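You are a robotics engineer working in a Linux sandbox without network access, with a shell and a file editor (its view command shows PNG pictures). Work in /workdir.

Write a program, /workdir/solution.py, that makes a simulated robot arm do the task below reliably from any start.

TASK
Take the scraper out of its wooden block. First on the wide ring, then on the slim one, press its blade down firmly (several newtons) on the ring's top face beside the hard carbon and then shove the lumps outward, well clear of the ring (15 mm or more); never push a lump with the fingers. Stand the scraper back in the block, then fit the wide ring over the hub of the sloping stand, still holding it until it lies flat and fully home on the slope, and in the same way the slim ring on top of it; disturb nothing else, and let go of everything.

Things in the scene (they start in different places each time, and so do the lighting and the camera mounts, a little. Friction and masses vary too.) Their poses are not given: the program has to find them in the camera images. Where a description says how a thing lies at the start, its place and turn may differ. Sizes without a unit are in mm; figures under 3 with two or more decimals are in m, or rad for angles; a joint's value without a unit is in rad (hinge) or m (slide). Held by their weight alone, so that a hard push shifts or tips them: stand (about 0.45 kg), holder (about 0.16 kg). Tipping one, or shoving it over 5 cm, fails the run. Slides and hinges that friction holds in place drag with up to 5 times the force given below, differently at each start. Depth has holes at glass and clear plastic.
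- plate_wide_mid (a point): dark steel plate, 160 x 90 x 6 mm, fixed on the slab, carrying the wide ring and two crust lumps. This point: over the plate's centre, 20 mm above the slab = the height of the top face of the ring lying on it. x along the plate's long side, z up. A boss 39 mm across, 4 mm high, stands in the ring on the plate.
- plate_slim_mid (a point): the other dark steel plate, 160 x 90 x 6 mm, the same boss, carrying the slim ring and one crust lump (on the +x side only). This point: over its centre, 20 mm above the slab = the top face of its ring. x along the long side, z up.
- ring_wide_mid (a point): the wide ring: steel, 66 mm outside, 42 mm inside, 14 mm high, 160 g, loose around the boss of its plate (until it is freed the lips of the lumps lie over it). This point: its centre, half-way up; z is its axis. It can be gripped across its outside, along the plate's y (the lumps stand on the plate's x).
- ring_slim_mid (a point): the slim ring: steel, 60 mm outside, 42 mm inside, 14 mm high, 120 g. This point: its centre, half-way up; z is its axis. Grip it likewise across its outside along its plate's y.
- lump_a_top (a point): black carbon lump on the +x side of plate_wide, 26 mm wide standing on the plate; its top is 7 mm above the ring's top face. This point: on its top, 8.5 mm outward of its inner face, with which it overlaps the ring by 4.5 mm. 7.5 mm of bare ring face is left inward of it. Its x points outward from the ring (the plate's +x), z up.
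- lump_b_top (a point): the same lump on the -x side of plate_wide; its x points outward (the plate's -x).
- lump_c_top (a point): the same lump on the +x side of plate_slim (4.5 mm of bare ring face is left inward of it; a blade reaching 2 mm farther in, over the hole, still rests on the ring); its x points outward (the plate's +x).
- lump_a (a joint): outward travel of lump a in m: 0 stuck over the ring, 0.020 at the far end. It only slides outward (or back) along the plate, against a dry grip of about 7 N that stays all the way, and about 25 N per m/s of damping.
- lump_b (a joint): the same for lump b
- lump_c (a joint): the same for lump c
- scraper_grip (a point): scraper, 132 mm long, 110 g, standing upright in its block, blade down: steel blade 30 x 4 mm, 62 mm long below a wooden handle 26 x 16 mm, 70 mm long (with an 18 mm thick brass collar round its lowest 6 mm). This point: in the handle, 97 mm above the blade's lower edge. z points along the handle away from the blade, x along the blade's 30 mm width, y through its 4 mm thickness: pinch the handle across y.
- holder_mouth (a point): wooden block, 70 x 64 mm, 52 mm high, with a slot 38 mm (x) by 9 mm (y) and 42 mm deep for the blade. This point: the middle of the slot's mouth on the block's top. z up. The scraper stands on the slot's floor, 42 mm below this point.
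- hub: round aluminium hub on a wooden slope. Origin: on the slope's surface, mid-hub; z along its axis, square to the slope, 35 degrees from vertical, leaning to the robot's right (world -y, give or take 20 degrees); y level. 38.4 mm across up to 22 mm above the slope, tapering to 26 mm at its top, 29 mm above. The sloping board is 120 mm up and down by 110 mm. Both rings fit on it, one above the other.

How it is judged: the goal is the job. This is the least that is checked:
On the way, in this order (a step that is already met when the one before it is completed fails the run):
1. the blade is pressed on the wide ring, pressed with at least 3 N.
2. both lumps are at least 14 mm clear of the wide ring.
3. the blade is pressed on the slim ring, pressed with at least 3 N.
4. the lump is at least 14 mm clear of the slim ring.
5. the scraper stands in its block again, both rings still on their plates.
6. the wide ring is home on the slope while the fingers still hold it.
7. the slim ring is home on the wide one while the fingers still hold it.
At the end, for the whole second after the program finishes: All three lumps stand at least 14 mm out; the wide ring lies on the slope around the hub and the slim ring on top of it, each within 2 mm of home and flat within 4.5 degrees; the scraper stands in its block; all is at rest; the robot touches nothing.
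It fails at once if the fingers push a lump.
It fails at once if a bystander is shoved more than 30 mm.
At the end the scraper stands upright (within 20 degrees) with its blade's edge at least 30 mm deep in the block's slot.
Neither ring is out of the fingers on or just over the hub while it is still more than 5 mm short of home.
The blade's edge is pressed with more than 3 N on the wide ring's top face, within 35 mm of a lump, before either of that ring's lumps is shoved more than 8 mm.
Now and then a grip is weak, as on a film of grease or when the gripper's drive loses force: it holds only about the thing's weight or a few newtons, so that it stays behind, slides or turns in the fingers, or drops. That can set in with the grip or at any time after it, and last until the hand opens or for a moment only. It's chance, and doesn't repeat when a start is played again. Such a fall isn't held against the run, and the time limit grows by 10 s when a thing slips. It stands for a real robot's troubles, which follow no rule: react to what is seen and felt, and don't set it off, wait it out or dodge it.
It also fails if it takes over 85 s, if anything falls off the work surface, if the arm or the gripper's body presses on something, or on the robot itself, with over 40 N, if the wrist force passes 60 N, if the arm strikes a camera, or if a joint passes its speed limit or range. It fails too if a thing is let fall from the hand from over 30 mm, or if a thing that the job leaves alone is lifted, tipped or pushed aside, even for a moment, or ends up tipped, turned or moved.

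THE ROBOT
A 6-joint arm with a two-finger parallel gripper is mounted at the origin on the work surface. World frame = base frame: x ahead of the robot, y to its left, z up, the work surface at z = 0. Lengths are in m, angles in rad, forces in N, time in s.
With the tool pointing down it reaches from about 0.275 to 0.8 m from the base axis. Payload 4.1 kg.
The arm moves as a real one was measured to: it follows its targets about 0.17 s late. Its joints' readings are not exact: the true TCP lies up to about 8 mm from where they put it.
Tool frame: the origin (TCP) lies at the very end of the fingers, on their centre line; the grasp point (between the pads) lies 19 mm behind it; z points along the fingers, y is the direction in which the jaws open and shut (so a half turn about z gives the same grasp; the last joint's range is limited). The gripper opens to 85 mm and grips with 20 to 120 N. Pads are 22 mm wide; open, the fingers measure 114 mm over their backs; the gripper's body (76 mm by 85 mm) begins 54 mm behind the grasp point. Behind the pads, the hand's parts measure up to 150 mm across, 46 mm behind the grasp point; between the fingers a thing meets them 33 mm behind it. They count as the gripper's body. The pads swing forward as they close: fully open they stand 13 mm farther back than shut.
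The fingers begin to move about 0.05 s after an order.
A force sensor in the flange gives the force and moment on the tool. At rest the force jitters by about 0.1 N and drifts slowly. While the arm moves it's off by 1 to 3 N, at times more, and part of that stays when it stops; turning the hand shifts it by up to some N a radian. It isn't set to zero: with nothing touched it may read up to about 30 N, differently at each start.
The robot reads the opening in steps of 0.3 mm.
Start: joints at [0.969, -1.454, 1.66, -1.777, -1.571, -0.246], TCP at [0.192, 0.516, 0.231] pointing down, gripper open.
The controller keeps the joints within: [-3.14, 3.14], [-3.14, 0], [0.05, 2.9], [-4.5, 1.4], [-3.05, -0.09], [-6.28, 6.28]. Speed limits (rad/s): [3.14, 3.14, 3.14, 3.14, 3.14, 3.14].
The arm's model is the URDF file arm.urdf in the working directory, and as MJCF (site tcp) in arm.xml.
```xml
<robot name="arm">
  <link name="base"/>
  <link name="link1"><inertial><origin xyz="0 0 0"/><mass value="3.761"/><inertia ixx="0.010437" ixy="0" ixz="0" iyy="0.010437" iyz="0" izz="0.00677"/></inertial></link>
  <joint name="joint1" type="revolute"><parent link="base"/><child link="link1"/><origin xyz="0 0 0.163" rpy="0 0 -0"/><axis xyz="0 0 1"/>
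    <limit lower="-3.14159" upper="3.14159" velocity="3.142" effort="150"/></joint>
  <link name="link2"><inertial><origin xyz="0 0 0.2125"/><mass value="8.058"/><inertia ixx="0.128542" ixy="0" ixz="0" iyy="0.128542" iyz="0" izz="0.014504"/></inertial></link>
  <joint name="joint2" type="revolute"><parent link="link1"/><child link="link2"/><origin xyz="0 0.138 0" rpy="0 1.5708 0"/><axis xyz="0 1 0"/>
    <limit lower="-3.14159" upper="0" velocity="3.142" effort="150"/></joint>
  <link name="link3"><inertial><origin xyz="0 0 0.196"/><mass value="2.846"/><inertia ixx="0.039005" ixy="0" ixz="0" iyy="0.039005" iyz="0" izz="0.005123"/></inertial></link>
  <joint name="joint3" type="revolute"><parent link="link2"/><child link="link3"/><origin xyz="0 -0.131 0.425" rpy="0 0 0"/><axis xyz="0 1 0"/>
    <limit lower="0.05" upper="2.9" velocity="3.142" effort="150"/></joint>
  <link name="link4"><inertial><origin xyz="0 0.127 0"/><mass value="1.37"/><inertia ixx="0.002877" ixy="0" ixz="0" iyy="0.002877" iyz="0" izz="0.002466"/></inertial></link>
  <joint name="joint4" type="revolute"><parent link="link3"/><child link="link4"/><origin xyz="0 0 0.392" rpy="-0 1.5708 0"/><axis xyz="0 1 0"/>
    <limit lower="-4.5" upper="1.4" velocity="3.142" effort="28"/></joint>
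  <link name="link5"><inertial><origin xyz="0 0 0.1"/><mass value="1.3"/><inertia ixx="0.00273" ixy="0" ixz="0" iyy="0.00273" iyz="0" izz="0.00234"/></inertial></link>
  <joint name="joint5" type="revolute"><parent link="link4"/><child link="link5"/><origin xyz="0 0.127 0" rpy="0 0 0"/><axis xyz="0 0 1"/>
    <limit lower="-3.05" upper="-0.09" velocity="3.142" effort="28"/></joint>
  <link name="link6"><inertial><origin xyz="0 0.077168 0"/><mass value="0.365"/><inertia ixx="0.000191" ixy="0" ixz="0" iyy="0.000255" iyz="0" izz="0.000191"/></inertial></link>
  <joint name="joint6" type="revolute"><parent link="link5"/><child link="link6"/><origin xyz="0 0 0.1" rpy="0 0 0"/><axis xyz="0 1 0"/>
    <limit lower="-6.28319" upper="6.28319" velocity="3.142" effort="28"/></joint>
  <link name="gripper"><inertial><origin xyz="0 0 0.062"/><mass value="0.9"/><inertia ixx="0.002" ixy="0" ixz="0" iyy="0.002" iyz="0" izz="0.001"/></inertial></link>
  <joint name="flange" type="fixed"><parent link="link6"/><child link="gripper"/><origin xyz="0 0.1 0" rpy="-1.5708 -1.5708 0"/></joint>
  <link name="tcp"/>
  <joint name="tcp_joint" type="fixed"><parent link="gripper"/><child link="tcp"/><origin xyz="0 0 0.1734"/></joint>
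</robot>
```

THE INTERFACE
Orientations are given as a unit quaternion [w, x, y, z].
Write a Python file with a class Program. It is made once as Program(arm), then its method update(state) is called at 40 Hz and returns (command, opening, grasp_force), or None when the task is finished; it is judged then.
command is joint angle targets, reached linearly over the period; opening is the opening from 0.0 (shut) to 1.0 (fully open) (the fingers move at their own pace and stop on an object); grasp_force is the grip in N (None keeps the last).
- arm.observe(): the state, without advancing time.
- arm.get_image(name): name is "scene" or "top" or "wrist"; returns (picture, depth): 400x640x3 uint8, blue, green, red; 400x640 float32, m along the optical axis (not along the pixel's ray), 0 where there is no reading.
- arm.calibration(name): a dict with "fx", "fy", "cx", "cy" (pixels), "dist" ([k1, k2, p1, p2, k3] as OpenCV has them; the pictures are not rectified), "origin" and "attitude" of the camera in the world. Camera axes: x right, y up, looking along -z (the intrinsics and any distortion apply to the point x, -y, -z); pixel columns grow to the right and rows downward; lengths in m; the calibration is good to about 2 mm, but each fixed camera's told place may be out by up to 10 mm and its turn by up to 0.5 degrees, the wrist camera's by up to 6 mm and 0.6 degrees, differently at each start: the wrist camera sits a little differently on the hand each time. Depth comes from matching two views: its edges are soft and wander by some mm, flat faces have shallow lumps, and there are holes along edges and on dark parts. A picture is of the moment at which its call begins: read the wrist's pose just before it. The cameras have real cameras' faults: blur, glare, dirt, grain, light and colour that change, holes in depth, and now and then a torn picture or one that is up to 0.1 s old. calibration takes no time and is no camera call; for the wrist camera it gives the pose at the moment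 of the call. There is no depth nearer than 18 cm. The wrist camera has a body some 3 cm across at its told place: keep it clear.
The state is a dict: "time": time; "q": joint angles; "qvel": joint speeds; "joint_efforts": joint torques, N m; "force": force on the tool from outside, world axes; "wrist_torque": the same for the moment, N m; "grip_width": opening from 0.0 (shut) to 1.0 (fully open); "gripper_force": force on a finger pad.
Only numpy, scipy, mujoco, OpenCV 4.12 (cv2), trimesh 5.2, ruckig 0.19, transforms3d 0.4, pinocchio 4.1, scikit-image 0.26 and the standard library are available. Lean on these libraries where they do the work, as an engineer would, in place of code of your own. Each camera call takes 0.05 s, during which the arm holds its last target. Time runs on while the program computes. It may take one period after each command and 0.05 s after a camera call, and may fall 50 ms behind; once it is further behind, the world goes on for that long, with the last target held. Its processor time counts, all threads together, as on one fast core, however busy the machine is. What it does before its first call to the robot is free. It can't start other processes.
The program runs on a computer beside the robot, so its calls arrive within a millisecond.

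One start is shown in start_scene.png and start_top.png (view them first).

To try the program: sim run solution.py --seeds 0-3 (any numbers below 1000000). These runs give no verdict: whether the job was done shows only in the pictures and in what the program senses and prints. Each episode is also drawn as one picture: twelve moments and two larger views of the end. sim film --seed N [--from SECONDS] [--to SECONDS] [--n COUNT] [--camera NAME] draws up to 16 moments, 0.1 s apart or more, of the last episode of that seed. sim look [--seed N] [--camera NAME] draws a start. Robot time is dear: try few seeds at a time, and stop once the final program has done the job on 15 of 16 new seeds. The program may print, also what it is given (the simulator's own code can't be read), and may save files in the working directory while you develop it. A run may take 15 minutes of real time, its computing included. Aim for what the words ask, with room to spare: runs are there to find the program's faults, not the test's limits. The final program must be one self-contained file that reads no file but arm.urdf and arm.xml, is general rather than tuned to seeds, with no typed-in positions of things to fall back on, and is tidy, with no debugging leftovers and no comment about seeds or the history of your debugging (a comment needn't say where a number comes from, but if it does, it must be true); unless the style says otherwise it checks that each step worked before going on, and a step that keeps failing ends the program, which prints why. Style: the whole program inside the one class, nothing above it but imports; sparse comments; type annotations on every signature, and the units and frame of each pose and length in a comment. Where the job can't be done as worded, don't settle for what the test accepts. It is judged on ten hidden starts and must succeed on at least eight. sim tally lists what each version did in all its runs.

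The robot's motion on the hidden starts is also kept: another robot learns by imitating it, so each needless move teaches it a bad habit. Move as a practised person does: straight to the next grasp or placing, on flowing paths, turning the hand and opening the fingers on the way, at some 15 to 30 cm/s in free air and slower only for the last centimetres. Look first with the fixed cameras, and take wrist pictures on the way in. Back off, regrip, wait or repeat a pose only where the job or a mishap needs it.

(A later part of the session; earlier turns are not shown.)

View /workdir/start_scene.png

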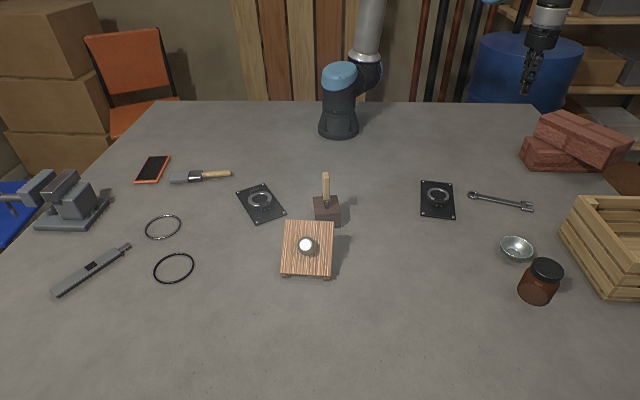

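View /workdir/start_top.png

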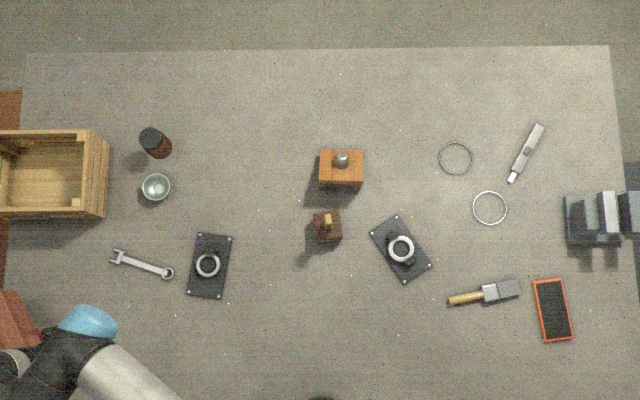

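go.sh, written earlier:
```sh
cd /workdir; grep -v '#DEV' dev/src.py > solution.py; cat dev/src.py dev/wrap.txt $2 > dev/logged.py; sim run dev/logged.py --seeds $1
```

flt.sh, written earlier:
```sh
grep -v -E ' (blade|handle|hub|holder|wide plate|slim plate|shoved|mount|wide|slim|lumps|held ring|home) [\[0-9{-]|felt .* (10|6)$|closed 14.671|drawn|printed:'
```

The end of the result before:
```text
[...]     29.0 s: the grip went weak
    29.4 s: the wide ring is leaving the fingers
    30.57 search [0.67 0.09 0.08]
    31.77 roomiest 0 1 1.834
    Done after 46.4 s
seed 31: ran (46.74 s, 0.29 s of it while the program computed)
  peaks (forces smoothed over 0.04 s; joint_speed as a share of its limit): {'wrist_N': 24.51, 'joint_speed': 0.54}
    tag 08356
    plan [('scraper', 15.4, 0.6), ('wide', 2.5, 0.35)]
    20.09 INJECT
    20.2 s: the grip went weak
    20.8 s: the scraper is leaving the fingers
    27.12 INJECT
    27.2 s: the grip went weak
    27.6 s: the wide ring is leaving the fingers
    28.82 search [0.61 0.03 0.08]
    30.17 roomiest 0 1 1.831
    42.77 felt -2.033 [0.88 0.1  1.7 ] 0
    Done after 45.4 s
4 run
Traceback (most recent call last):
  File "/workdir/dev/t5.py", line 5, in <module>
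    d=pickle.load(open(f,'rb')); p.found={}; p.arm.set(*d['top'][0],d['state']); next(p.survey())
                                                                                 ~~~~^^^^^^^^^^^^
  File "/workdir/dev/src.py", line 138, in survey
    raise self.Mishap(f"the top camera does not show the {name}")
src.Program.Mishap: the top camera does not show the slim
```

```bash
cd /workdir; cat dev/go.sh dev/flt.sh; wc -l dev/src.py; sed -n 1,450p dev/src.py
```

```bash
cd /workdir; sed -n 450,880p dev/src.py
```

```bash
cd /workdir; sed -n 880,1320p dev/src.py; cat dev/t5.py
```

```text
cd /workdir; grep -v '#DEV' dev/src.py > solution.py; cat dev/src.py dev/wrap.txt $2 > dev/logged.py; sim run dev/logged.py --seeds $1
grep -v -E '[0-9] (load|blade|handle|hub|holder|wide plate|slim plate|shoved|mount|wide|slim|lumps|held ring|home) [\[0-9{a-z-]|felt .* (10|9)$|closed|drawn|printed:'
1331 dev/src.py
from collections.abc import Callable, Generator, Sequence
from types import SimpleNamespace
from typing import Any

import cv2
import mujoco
import numpy as np
from scipy.optimize import least_squares
from scipy.spatial.transform import Rotation


class Program:
    """Scrapes two rings free, puts the scraper back and stacks the rings on the hub.

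    Lengths are in m, angles in rad, forces in N, times in s. A pose is a 4x4 matrix, and poses, points and
    vectors are in the world frame unless a comment names another. The frames of the plates and the holder lie
    on the slab, a ring's in its top face, the scraper's in its edge, the hub's on the slope with x downhill.
    The job is a generator that yields once per control period.
    """

    Steps = Generator[None, None, Any]
    View = SimpleNamespace
    Stroke = SimpleNamespace
    Fit = tuple[np.ndarray, float]  # a pose, and the share of the model that the picture bears out

    DT = 0.025  # s
    UP = np.array([0.0, 0.0, 1.0])
    AHEAD = np.array([1.0, 0.0, 0.0])
    FLIP = np.diag([1.0, -1.0, -1.0, 1.0])  # from a thing's frame (z up) to the TCP's (z down)

    RADIUS = {"wide": 0.033, "slim": 0.030}  # m
    HOME = {"wide": 0.014, "slim": 0.028}  # m from the slope to the top face of a ring that is home
    BORE, RING_HEIGHT = 0.021, 0.014  # m
    PLATE_TOP, BOSS_TOP, RING_TOP, LUMP_TOP = 0.006, 0.010, 0.020, 0.027  # m above the slab
    LIP, LUMP_TRAVEL = 0.0045, 0.020  # m along the plate's x
    HOLDER_TOP, SLOT_FLOOR, HANDLE_TOP = 0.052, 0.010, 0.142  # m above the slab
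    HUB_HEIGHT, SLOPE = 0.029, np.radians(35)  # m, rad

    JAW_SPAN, OPEN_FOR_HANDLE, OPEN_FOR_RING = 0.085, 0.045, 0.080  # m
    DROOP = np.array([0, 0.005, 0.004, 0, 0, 0])  # rad by which the loaded joints hang below their readings
    GRIP_HEIGHT = 0.084  # m from the blade's edge up to the TCP
    LEAN = np.radians(15)  # rad; taking a ring with the hand leaning back keeps the slope within reach
    CELL, MAP_CORNER, MAP_SIZE = 0.004, np.array([0.14, -0.58]), (195, 290)  # height map: m, world m, cells

    class Mishap(Exception):
        """A step did not work."""

    def __init__(self, arm: Any) -> None:
        self.model = mujoco.MjModel.from_xml_path("arm.xml")
        self.data = mujoco.MjData(self.model)
        self.arm = arm
        self.state = arm.observe()
        self.forces: list[np.ndarray] = []
        self.clock = 0.0  # s of commanded motion; it stands still during camera calls
        self.target = np.array(self.state["q"], float)
        self.base = self.forward(self.target)  # TCP pose to which the running strokes are added
        self.strokes: list[Program.Stroke] = []
        self.opening, self.grip_force = self.JAW_SPAN, 20.0  # m, N

        self.mount_error = np.zeros(3)  # m, TCP frame
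        self.top_error = np.zeros(3)  # m
        self.rays: dict[str, np.ndarray] = {}
        self.view = SimpleNamespace()
        self.heights = np.zeros(self.MAP_SIZE, np.float32)  # m above the slab
        self.found: dict[str, np.ndarray] = {}  # poses of the holder, the hub and the plates

        self.held: str | None = None
        self.load = np.eye(4)  # pose of the held thing in the TCP frame
        self.held_width = 0.0  # m
        self.taken_at = np.eye(4)  # TCP pose of the last grasp
        self.watch: str | None = None  # "width": react to a loss; "force": to a weak grip as well
        self.doubt = False  # the held thing may have moved in the fingers
        self.slipped = False  # it is known to have moved
        self.in_block = True
        self.stuck = {"wide": [1, -1], "slim": [1]}  # sides, along the plate's x, with a lump still to shove
        self.on_plate = set(self.RADIUS)
        self.seated: set[str] = set()
        self.steps = self.job()

    def update(self, state: dict[str, Any]) -> tuple[np.ndarray, float, float] | None:
        self.state = state
        self.forces.append(np.array(state["force"], float))
        leaving = self.width() < self.held_width - 0.004
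        self.doubt = self.doubt or self.slipped or leaving or self.weak()
        try:
            if self.watch and leaving:
                self.steps.throw(self.Mishap(f"{self.called(self.held)} is leaving the fingers"))
            elif self.watch == "force" and self.weak():
                self.steps.throw(self.Mishap("the grip went weak"))
            else:
                next(self.steps)
        except StopIteration:
            return None
        except self.Mishap as mishap:
            print(f"Giving up: {mishap}")
            return None
        self.clock += self.DT
        while self.strokes and self.strokes[0].end <= self.clock:
            self.base = self.planned(count=1)
            self.strokes.pop(0)
        self.target = self.inverse(self.planned(self.clock), self.target)
        return self.target.copy(), self.opening / self.JAW_SPAN, self.grip_force

    # ---------------------------------------------------------------- the job

    def job(self) -> Steps:
        yield from self.persist(self.survey)
        yield from self.persist(self.calibrate_mount)
        for name in self.RADIUS:
            yield from self.persist(self.scrape, name)
        yield from self.persist(self.stow_scraper)
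        for name in self.RADIUS:
            yield from self.persist(self.fit_ring, name)
        yield from self.arrive(0.002)
        print(f"Done after {self.state['time']:.1f} s")

    def persist(self, step: Callable[..., Steps], *args: str) -> Steps:
        """Runs a step; after a mishap it stops the arm and lets the step go on from how things then stand."""
        for _ in range(8):
            try:
                return (yield from step(*args))
            except self.Mishap as mishap:
                print(f"{self.state['time']:.1f} s: {mishap}")
                reason, self.watch = mishap, None
                self.stop()
                yield
        raise self.Mishap(f"{' '.join((step.__name__, *args))} keeps failing: {reason}")

    def survey(self) -> Steps:
        """Finds the stand, the holder and both plates with the top camera."""
        views = [self.look("top") for _ in range(2)]
        self.heights = self.height_map(self.top_points(views))
        heights = np.clip(self.heights, -0.01, 0.11)
        for name in ("hub", "holder", "wide", "slim"):
            frame, error = self.match_relief(heights, name)
            self.note(name, frame[:2, 3], error)  #DEV
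            if error > 0.25:
                raise self.Mishap(f"the top camera does not show the {name}")
            cv2.circle(heights, self.cell(frame[:3, 3])[::-1].tolist(), 11, 0, -1)
            frame[2, 3] = views[0].slab
            if name == "hub":
                frame, share = self.measure_slope(views[0], frame @ self.pose((0, 0, 0.058), (0, self.SLOPE, 0)))
                if share == 0:
                    raise self.Mishap("the top camera does not show the slope")
            elif name in self.RADIUS:
                outline = self.rectangle(0.080, 0.045, self.PLATE_TOP, 0.005)
                fitted, share = self.fit_outline(views[0], -self.brightness(views[0]), outline, frame,
                                                 (0.008, 0.008, 0, 0, 0, 0.2))
                frame = fitted if share > 0.6 else frame
            self.found[name] = self.raised(frame, -views[0].slab)
        self.mark_scraper(True)
        yield

    def calibrate_mount(self) -> Steps:
        (first, _), (error, share) = (self.measure_mount(self.look("wrist")) for _ in range(2))
        self.note("mount", error * 1000, share)  #DEV
        if share < 0.5 or np.linalg.norm(error) > 0.009 or np.linalg.norm(error - first) > 0.0006:
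            onward = (self.found["holder"] - self.planned())[:3, 3] * [0.15, 0.15, 0]
            yield from self.move(self.shifted(self.planned(), onward), 0.2, 0)
            raise self.Mishap("the wrist camera does not show the pads")
        self.mount_error = (first + error) / 2

    # ---------------------------------------------------------------- the scraper

    def take_scraper(self) -> Steps:
        holder = self.facing(self.found["holder"], self.AHEAD)
        self.opening = self.OPEN_FOR_HANDLE
        yield from self.travel(self.raised(holder, 0.20) @ self.FLIP, 0.005, 0.06)
        seen = yield from self.sight("holder", 0.045, self.measure_holder, holder)
        if not self.top_error.any():
            self.top_error = (holder - seen)[:3, 3]
            self.found = {name: self.shifted(frame, -self.top_error) for name, frame in self.found.items()}
            self.heights = np.roll(self.heights, np.round(-self.top_error[:2] / self.CELL).astype(int), (0, 1))
        self.found["holder"] = seen
        if not self.handle_in_block(self.view):
            self.mark_scraper(False)
            raise self.Mishap("the scraper is not in its block")
        yield from self.move(self.raised(seen, self.SLOT_FLOOR + self.GRIP_HEIGHT) @ self.FLIP, 0.1)
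        self.mark_scraper(False)
        yield from self.grasp("scraper", self.raised(seen, self.SLOT_FLOOR))

    def mark_scraper(self, in_block: bool) -> None:
        self.in_block = in_block
        centre = self.cell(self.found["holder"][:3, 3])[::-1].tolist()
        cv2.circle(self.heights, centre, 8, self.HOLDER_TOP, -1)
        cv2.circle(self.heights, centre, 7, self.HANDLE_TOP if in_block else self.HOLDER_TOP, -1)

    def held_upright(self) -> bool:
        return self.held == "scraper" and self.load[2, 2] < -0.94

    def scrape(self, name: str) -> Steps:
        yield from self.review_grip()
        if not self.held_upright():
            yield from self.stow_scraper()
            yield from self.take_scraper()
        elif self.doubt:
            yield from self.restand()
        self.watch = "force"

        plate = self.found[name]
        skew = {thing: self.facing(frame, self.AHEAD)[1, 0] for thing, frame in self.found.items()}
        heading = np.array([0, 1 if 2 * skew["holder"] > skew["wide"] + skew["slim"] else -1, 0])  # the shorter turn
        heading = self.facing(plate @ self.pose(turn=(0, 0, np.pi / 2)), heading)[:3, 0]
        stance = self.RADIUS[name] - self.LIP - 0.0043  # m from the ring's centre to the blade's

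        def over(side: int, z: float) -> np.ndarray:
            """TCP pose with the edge z (m) above the ring, just inward of a lump."""
            edge = plate @ self.pose((side * stance, 0, self.RING_TOP + z), (0, 0, np.pi / 2))
            return self.facing(edge, heading) @ np.linalg.inv(self.load)

        sides = list(self.stuck[name])
        yield from self.travel(over(sides[0], 0.06), self.GRIP_HEIGHT, 0.03)
        plate = self.found[name] = yield from self.sight(f"{name} plate", 0.035, self.measure_plate, plate, name)
        self.line_up(over(sides[0], 0))
        stopped = {}
        for side in sides:
            gap, zero = yield from self.feel(over(side, 0), self.UP, 10.0, 10, ([0.002, 0.02], [0.008, 0.08]))
            if zero is None or abs(gap) > 0.004:
                self.slipped = True
                raise self.Mishap(f"the blade did not land on the {name} ring")
            stopped[side] = yield from self.shove(plate, name, side, zero)
            back = -plate[:3, 0] * side * 0.007
            if self.doubt:
                yield from self.move(self.shifted(self.hand(), back), 0.03, 0)
                raise self.Mishap("the grip went weak during the shove")
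            self.watch = "force"
            yield from self.move(self.shifted(self.planned(), back + self.UP * 0.004), 0.1)
            if side != sides[-1]:
                if stopped[side]:
                    self.stuck[name].remove(side)
                yield from self.glide(over(-side, 0.006), 0.15, zero)

        yield from self.lift_off(0.05, 0.016)
        gaps = self.measure_lumps(self.view, plate, name)
        self.note("lumps", {k: round(v * 1000, 1) for k, v in gaps.items()}, stopped)  #DEV
        self.stuck[name] = [side for side, gap in gaps.items()
                            if not (gap > 0.014 or (stopped.get(side, True) and not gap < 0.012))]
        self.check_load()
        if self.stuck[name]:
            raise self.Mishap(f"a lump is not yet clear of the {name} ring")

    def shove(self, plate: np.ndarray, name: str, side: int, zero: np.ndarray) -> Steps:
        """Scrapes outward until the lump meets its stop; returns whether the stop was felt where it belongs."""
        self.watch = "width"
        outward = plate[:3, 0] * side
        end = self.RADIUS[name] - self.LIP - 0.002 + self.LUMP_TRAVEL  # m from the ring's centre to the blade's
        height, drags, speed = self.hand()[2, 3] + 0.0002, [0.0], 0.0
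        while True:
            force = self.force(2) - zero
            push = -force @ outward
            bend = 0.00011 * push  # m by which the edge trails the hand
            left = end - ((self.hand() @ self.load) - plate)[:3, 3] @ outward + bend
            if left > 0.003:
                drags.append(push)
            stopped = left <= 0.003 and push > np.median(drags[-8:]) + 6
            if stopped or left < -0.008 or np.linalg.norm(force) > 48:
                self.note("shoved", left * 1000, push, np.median(drags[-8:]))  #DEV
                return bool(stopped and left > -0.004)
            speed += np.clip((0.03 if left > 0.006 and push < 38 else 0.012) - speed, -0.004, 0.004)
            lift = 4 * (height - self.hand()[2, 3]) + 0.0005 * max(force[2] - 3, 0)
            self.creep(outward * speed + self.UP * lift)
            yield

    def stow_scraper(self) -> Steps:
        yield from self.review_grip()
        if self.held and self.doubt and not self.over_slot():
            yield from (self.restand() if self.held_upright() else self.set_down())
        if not self.held and not self.in_block:
            yield from self.fetch_scraper()
        if not self.held:
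            return

        holder = self.found["holder"]
        if not self.over_slot():
            self.watch = "force"
            if self.held_upright():
                yield from self.travel(self.raised(holder, self.HOLDER_TOP + 0.045) @ np.linalg.inv(self.load),
                                       self.GRIP_HEIGHT, 0.03)
                holder = self.found["holder"] = yield from self.sight("holder", 0.025, self.measure_holder, holder)
            else:
                seats = [self.raised(holder, self.SLOT_FLOOR) @ self.pose(turn=(0, 0, turn)) @ np.linalg.inv(self.load)
                         for turn in (0, np.pi)]
                seat = self.roomiest(seats, self.turns_to(seats), self.map_points())
                holder = self.raised(seat @ self.load, -self.SLOT_FLOOR)
                yield from self.travel(self.raised(seat, 0.065), 0.09, 0.085)
                yield from self.arrive(0.003)
        holder = self.facing(holder, (self.planned() @ self.load)[:3, 0])
        self.watch = "width"
        depth = self.HOLDER_TOP - self.SLOT_FLOOR
        mouth = 0.025 if self.held_upright() else 0.012  # m/s
        speeds = ([0.003, 0.014, depth - 0.012, depth - 0.004, depth + 0.006, depth + 0.018],
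                  [0.008, 0.06, 0.06, mouth, mouth, 0.06])
        for aside in (0, 0.0035, -0.0035, 0.007, -0.007):
            seat = holder @ self.pose((0, aside, self.SLOT_FLOOR)) @ np.linalg.inv(self.load)
            stroke = self.line_up(seat)
            if aside:
                yield from self.until(stroke.end)
            gap, _ = yield from self.feel(seat, self.UP, 5.0, 4, speeds)
            if gap < 0.010 or (self.doubt and gap < depth - 0.005):
                break
            yield from self.move(self.raised(self.hand(), 0.005), 0.05)
        else:
            self.slipped = True
            yield from self.move(self.raised(self.planned(), 0.02), 0.1, 0)
            raise self.Mishap("the blade does not find the slot")
        upright = self.held_upright()
        yield from self.release(self.OPEN_FOR_HANDLE)
        self.mark_scraper(True)
        if upright:
            yield from self.lift_off(0.07, 0.035)
            if not self.handle_in_block(self.view):
                self.mark_scraper(False)
                raise self.Mishap("the scraper does not stand in its block")

    def over_slot(self) -> bool:
        edge = np.linalg.inv(self.found["holder"]) @ self.planned() @ self.load  # holder frame
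        return bool(abs(edge[0, 3]) < 0.005 and abs(edge[1, 3]) < 0.002 and abs(edge[0, 0]) > 0.997)

    def restand(self) -> Steps:
        """Stands the scraper on its edge between the fingers, and grips it afresh."""
        self.watch = "width"
        self.load[2, 3] = self.GRIP_HEIGHT
        slide = self.HANDLE_TOP - self.SLOT_FLOOR - self.GRIP_HEIGHT  # m it can have slid down, at most
        edge = self.planned() @ self.load
        name = min(self.RADIUS, key=self.distances(edge).get)
        radius = self.RADIUS[name]
        x, y, z = abs(np.linalg.inv(self.found[name]) @ edge)[:3, 3]  # m, plate frame
        if self.over_slot():
            edge[2, 3] = self.found["holder"][2, 3] + self.SLOT_FLOOR
        elif y < 0.008 and x < (0.055 if z < 0.035 else radius - self.LIP - 0.003):
            support = self.BOSS_TOP if x < 0.012 else self.RING_TOP if x < radius + 0.002 else self.PLATE_TOP
            edge[2, 3] = self.found[name][2, 3] + support
        else:
            edge = self.level_frame(self.free_spot(0.04), edge[:3, 0])
            yield from self.travel(self.raised(edge, slide) @ np.linalg.inv(self.load), self.GRIP_HEIGHT + slide, 0.025)
        edge = self.level_frame(edge[:3, 3], edge[:3, 0])
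        goal = edge @ np.linalg.inv(self.load)
        self.line_up(goal)
        speeds = ([0.002, 0.006, slide, slide + 0.02], [0.012, 0.025, 0.025, 0.08])
        yield from self.feel(goal, self.UP, 6.0, 4, speeds, 0.0)
        yield from self.release(0.028)
        grip = self.raised(edge, self.GRIP_HEIGHT) @ self.FLIP
        if np.linalg.norm((self.hand() - grip)[:3, 3]) > 0.002:
            yield from self.glide(grip, 0.05, self.force(2))
        yield from self.grasp("scraper", edge)

    def fetch_scraper(self) -> Steps:
        """Picks up a fallen scraper with the hand slanted, so that it can be stood in the block."""
        place = yield from self.search("scraper")
        if self.distances(self.pose(place))["holder"] < 0.02 and place[2] > 0.08:
            self.mark_scraper(True)
            return
        self.opening = self.OPEN_FOR_HANDLE
        behind = self.level_frame(place, self.planned()[:3, 0]) @ self.pose((-0.04, 0, 0.12))
        yield from self.travel(behind @ self.FLIP, 0.005, 0.06)
        scraper = yield from self.sight("scraper", 0.012, self.measure_scraper, place)
        grips, handicaps = [], []
        for quarter in range(4):
            half = 0.013 if quarter % 2 else 0.008  # m from the handle's axis to the face the hand comes from
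            face = scraper @ self.pose(turn=(0, 0, quarter * np.pi / 2))
            face = self.slope_frame(self.apply(face, np.array([0, half, 0])), face[:3, 1], -face[:3, 2])
            for lean, handicap in ((0.7, 0), (0.55, 3), (0.38, 12)):  # rad from the face's normal
                for along in (0.080, 0.092, 0.104):  # m from the edge
                    grip = face @ self.pose((-along, 0, 0.011 * np.sin(lean) - 0.0135), (0, -lean, 0)) @ self.FLIP
                    if grip[2, 2] < -0.45:
                        grips.append(grip)
                        handicaps.append(handicap + 100 * along + 10 * max(grip[2, 2] + 0.7, 0))
        grip = self.roomiest(grips, handicaps, self.obstacles(scraper, 0.016))
        approach = grip @ self.pose((0, 0, -0.045))
        yield from self.turn_above(approach)
        yield from self.move(approach, 0.15, 0)
        yield from self.glide(grip, 0.05, self.force(4))
        yield from self.grasp("scraper", scraper)

    # ---------------------------------------------------------------- the rings

    def ring_grip(self, name: str) -> np.ndarray:
        """TCP pose in a ring's frame: on closing, the fingertips end 9 mm under its top face."""
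        swing = 0.0572 - np.sqrt(0.0575 ** 2 - (self.RADIUS[name] - 0.0055) ** 2)  # m the pads stand back
        return self.pose((0.001, 0, -0.009), (0, -self.LEAN, 0)) @ self.FLIP @ self.pose((0, 0, swing))

    def take_ring(self, name: str) -> Steps:
        grip, self.opening = self.ring_grip(name), self.OPEN_FOR_RING
        if name in self.on_plate:
            self.on_plate.remove(name)
            ring = self.raised(self.facing(self.found[name], self.AHEAD), self.RING_TOP)
            yield from self.travel(self.raised(ring, 0.08) @ grip, 0.005, 0.06)
            ring = yield from self.sight(f"{name} ring", 0.045, self.measure_lying_ring, ring, name)
        else:
            place = yield from self.search(f"{name} ring")
            heading = self.planned()[:3, 0] if self.planned()[0, 0] > 0.5 else self.AHEAD
            yield from self.travel(self.raised(self.level_frame(place, heading), 0.08) @ grip, 0.005, 0.06)
            ring = yield from self.sight(f"{name} ring", 0.012, self.measure_loose_ring, place, name)
            on_hub = self.distances(ring)["hub"] < 0.04
            turns = [0.0] if on_hub else np.radians(np.arange(-180, 180, 10))
            ring = self.slope_frame(ring[:3, 3], ring[:3, 2], self.found["hub"][:3, 0] if on_hub else heading)
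            grips = [ring @ self.pose(turn=(0, 0, turn)) @ grip for turn in turns]
            around = self.obstacles(ring, self.RADIUS[name] + 0.002)
            ring = self.roomiest(grips, 3 * self.turns_to(grips), around) @ np.linalg.inv(grip)
            approach = ring @ self.pose((0, 0, 0.035)) @ grip
            yield from self.turn_above(approach)
            yield from self.move(approach, 0.15, 0.5)
        yield from self.move(ring @ grip, 0.07)
        yield from self.grasp(name, ring)

    def fit_ring(self, name: str) -> Steps:
        yield from self.review_grip()
        if self.held and self.doubt:
            yield from self.set_down()
        if not self.held:
            yield from self.take_ring(name)
        self.watch = "force"
        hub = self.found["hub"]

        def over(x: float, z: float) -> np.ndarray:
            """TCP pose with the ring's top face at x, z (m) in the hub's frame."""
            return hub @ self.pose((x, 0, z)) @ np.linalg.inv(self.load)

        home = self.HOME[name]
        shift, turn = self.difference(self.hand(), over(0, home))
        if np.linalg.norm(shift) > 0.005 or np.linalg.norm(turn) > 0.1:
            yield from self.leave_hub()
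            yield from self.travel(over(-0.065, 0.095), 0.012, 0.06)
            hub = self.found["hub"] = yield from self.sight("hub", 0.03, self.measure_hub, hub)
            yield from self.move(over(0, self.HUB_HEIGHT + self.RING_HEIGHT + 0.014), 0.12, 0.8)
        for _ in range(3):
            self.watch = "width"
            gap, zero = yield from self.feel(over(0, home), hub[:3, 2], 5.0, 9, ([0.002, 0.012], [0.008, 0.05]), 0.002)
            if gap > 0.004:
                self.slipped = True
                raise self.Mishap(f"the {name} ring does not go home")
            if zero is not None and gap < 0.0015 and not self.doubt:
                break
            grip = self.ring_grip(name)
            yield from self.release(self.OPEN_FOR_RING)
            yield from self.move(hub @ self.pose((0, 0, home)) @ grip, 0.03)
            yield from self.grasp(name, hub @ self.pose((0, 0, home)))
        else:
            raise self.Mishap(f"the {name} ring does not feel seated")

        self.halt(self.hand())
        yield from self.release(self.OPEN_FOR_RING)
        yield from self.lift_off(0.08, 0.03 + home / 2)
        for _ in range(3):
            if self.ring_is_home(self.view, name):
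                self.seated.add(name)
                return
            yield from self.until(self.clock + 0.1)
            self.look("wrist")
        raise self.Mishap(f"the {name} ring does not lie home")
```

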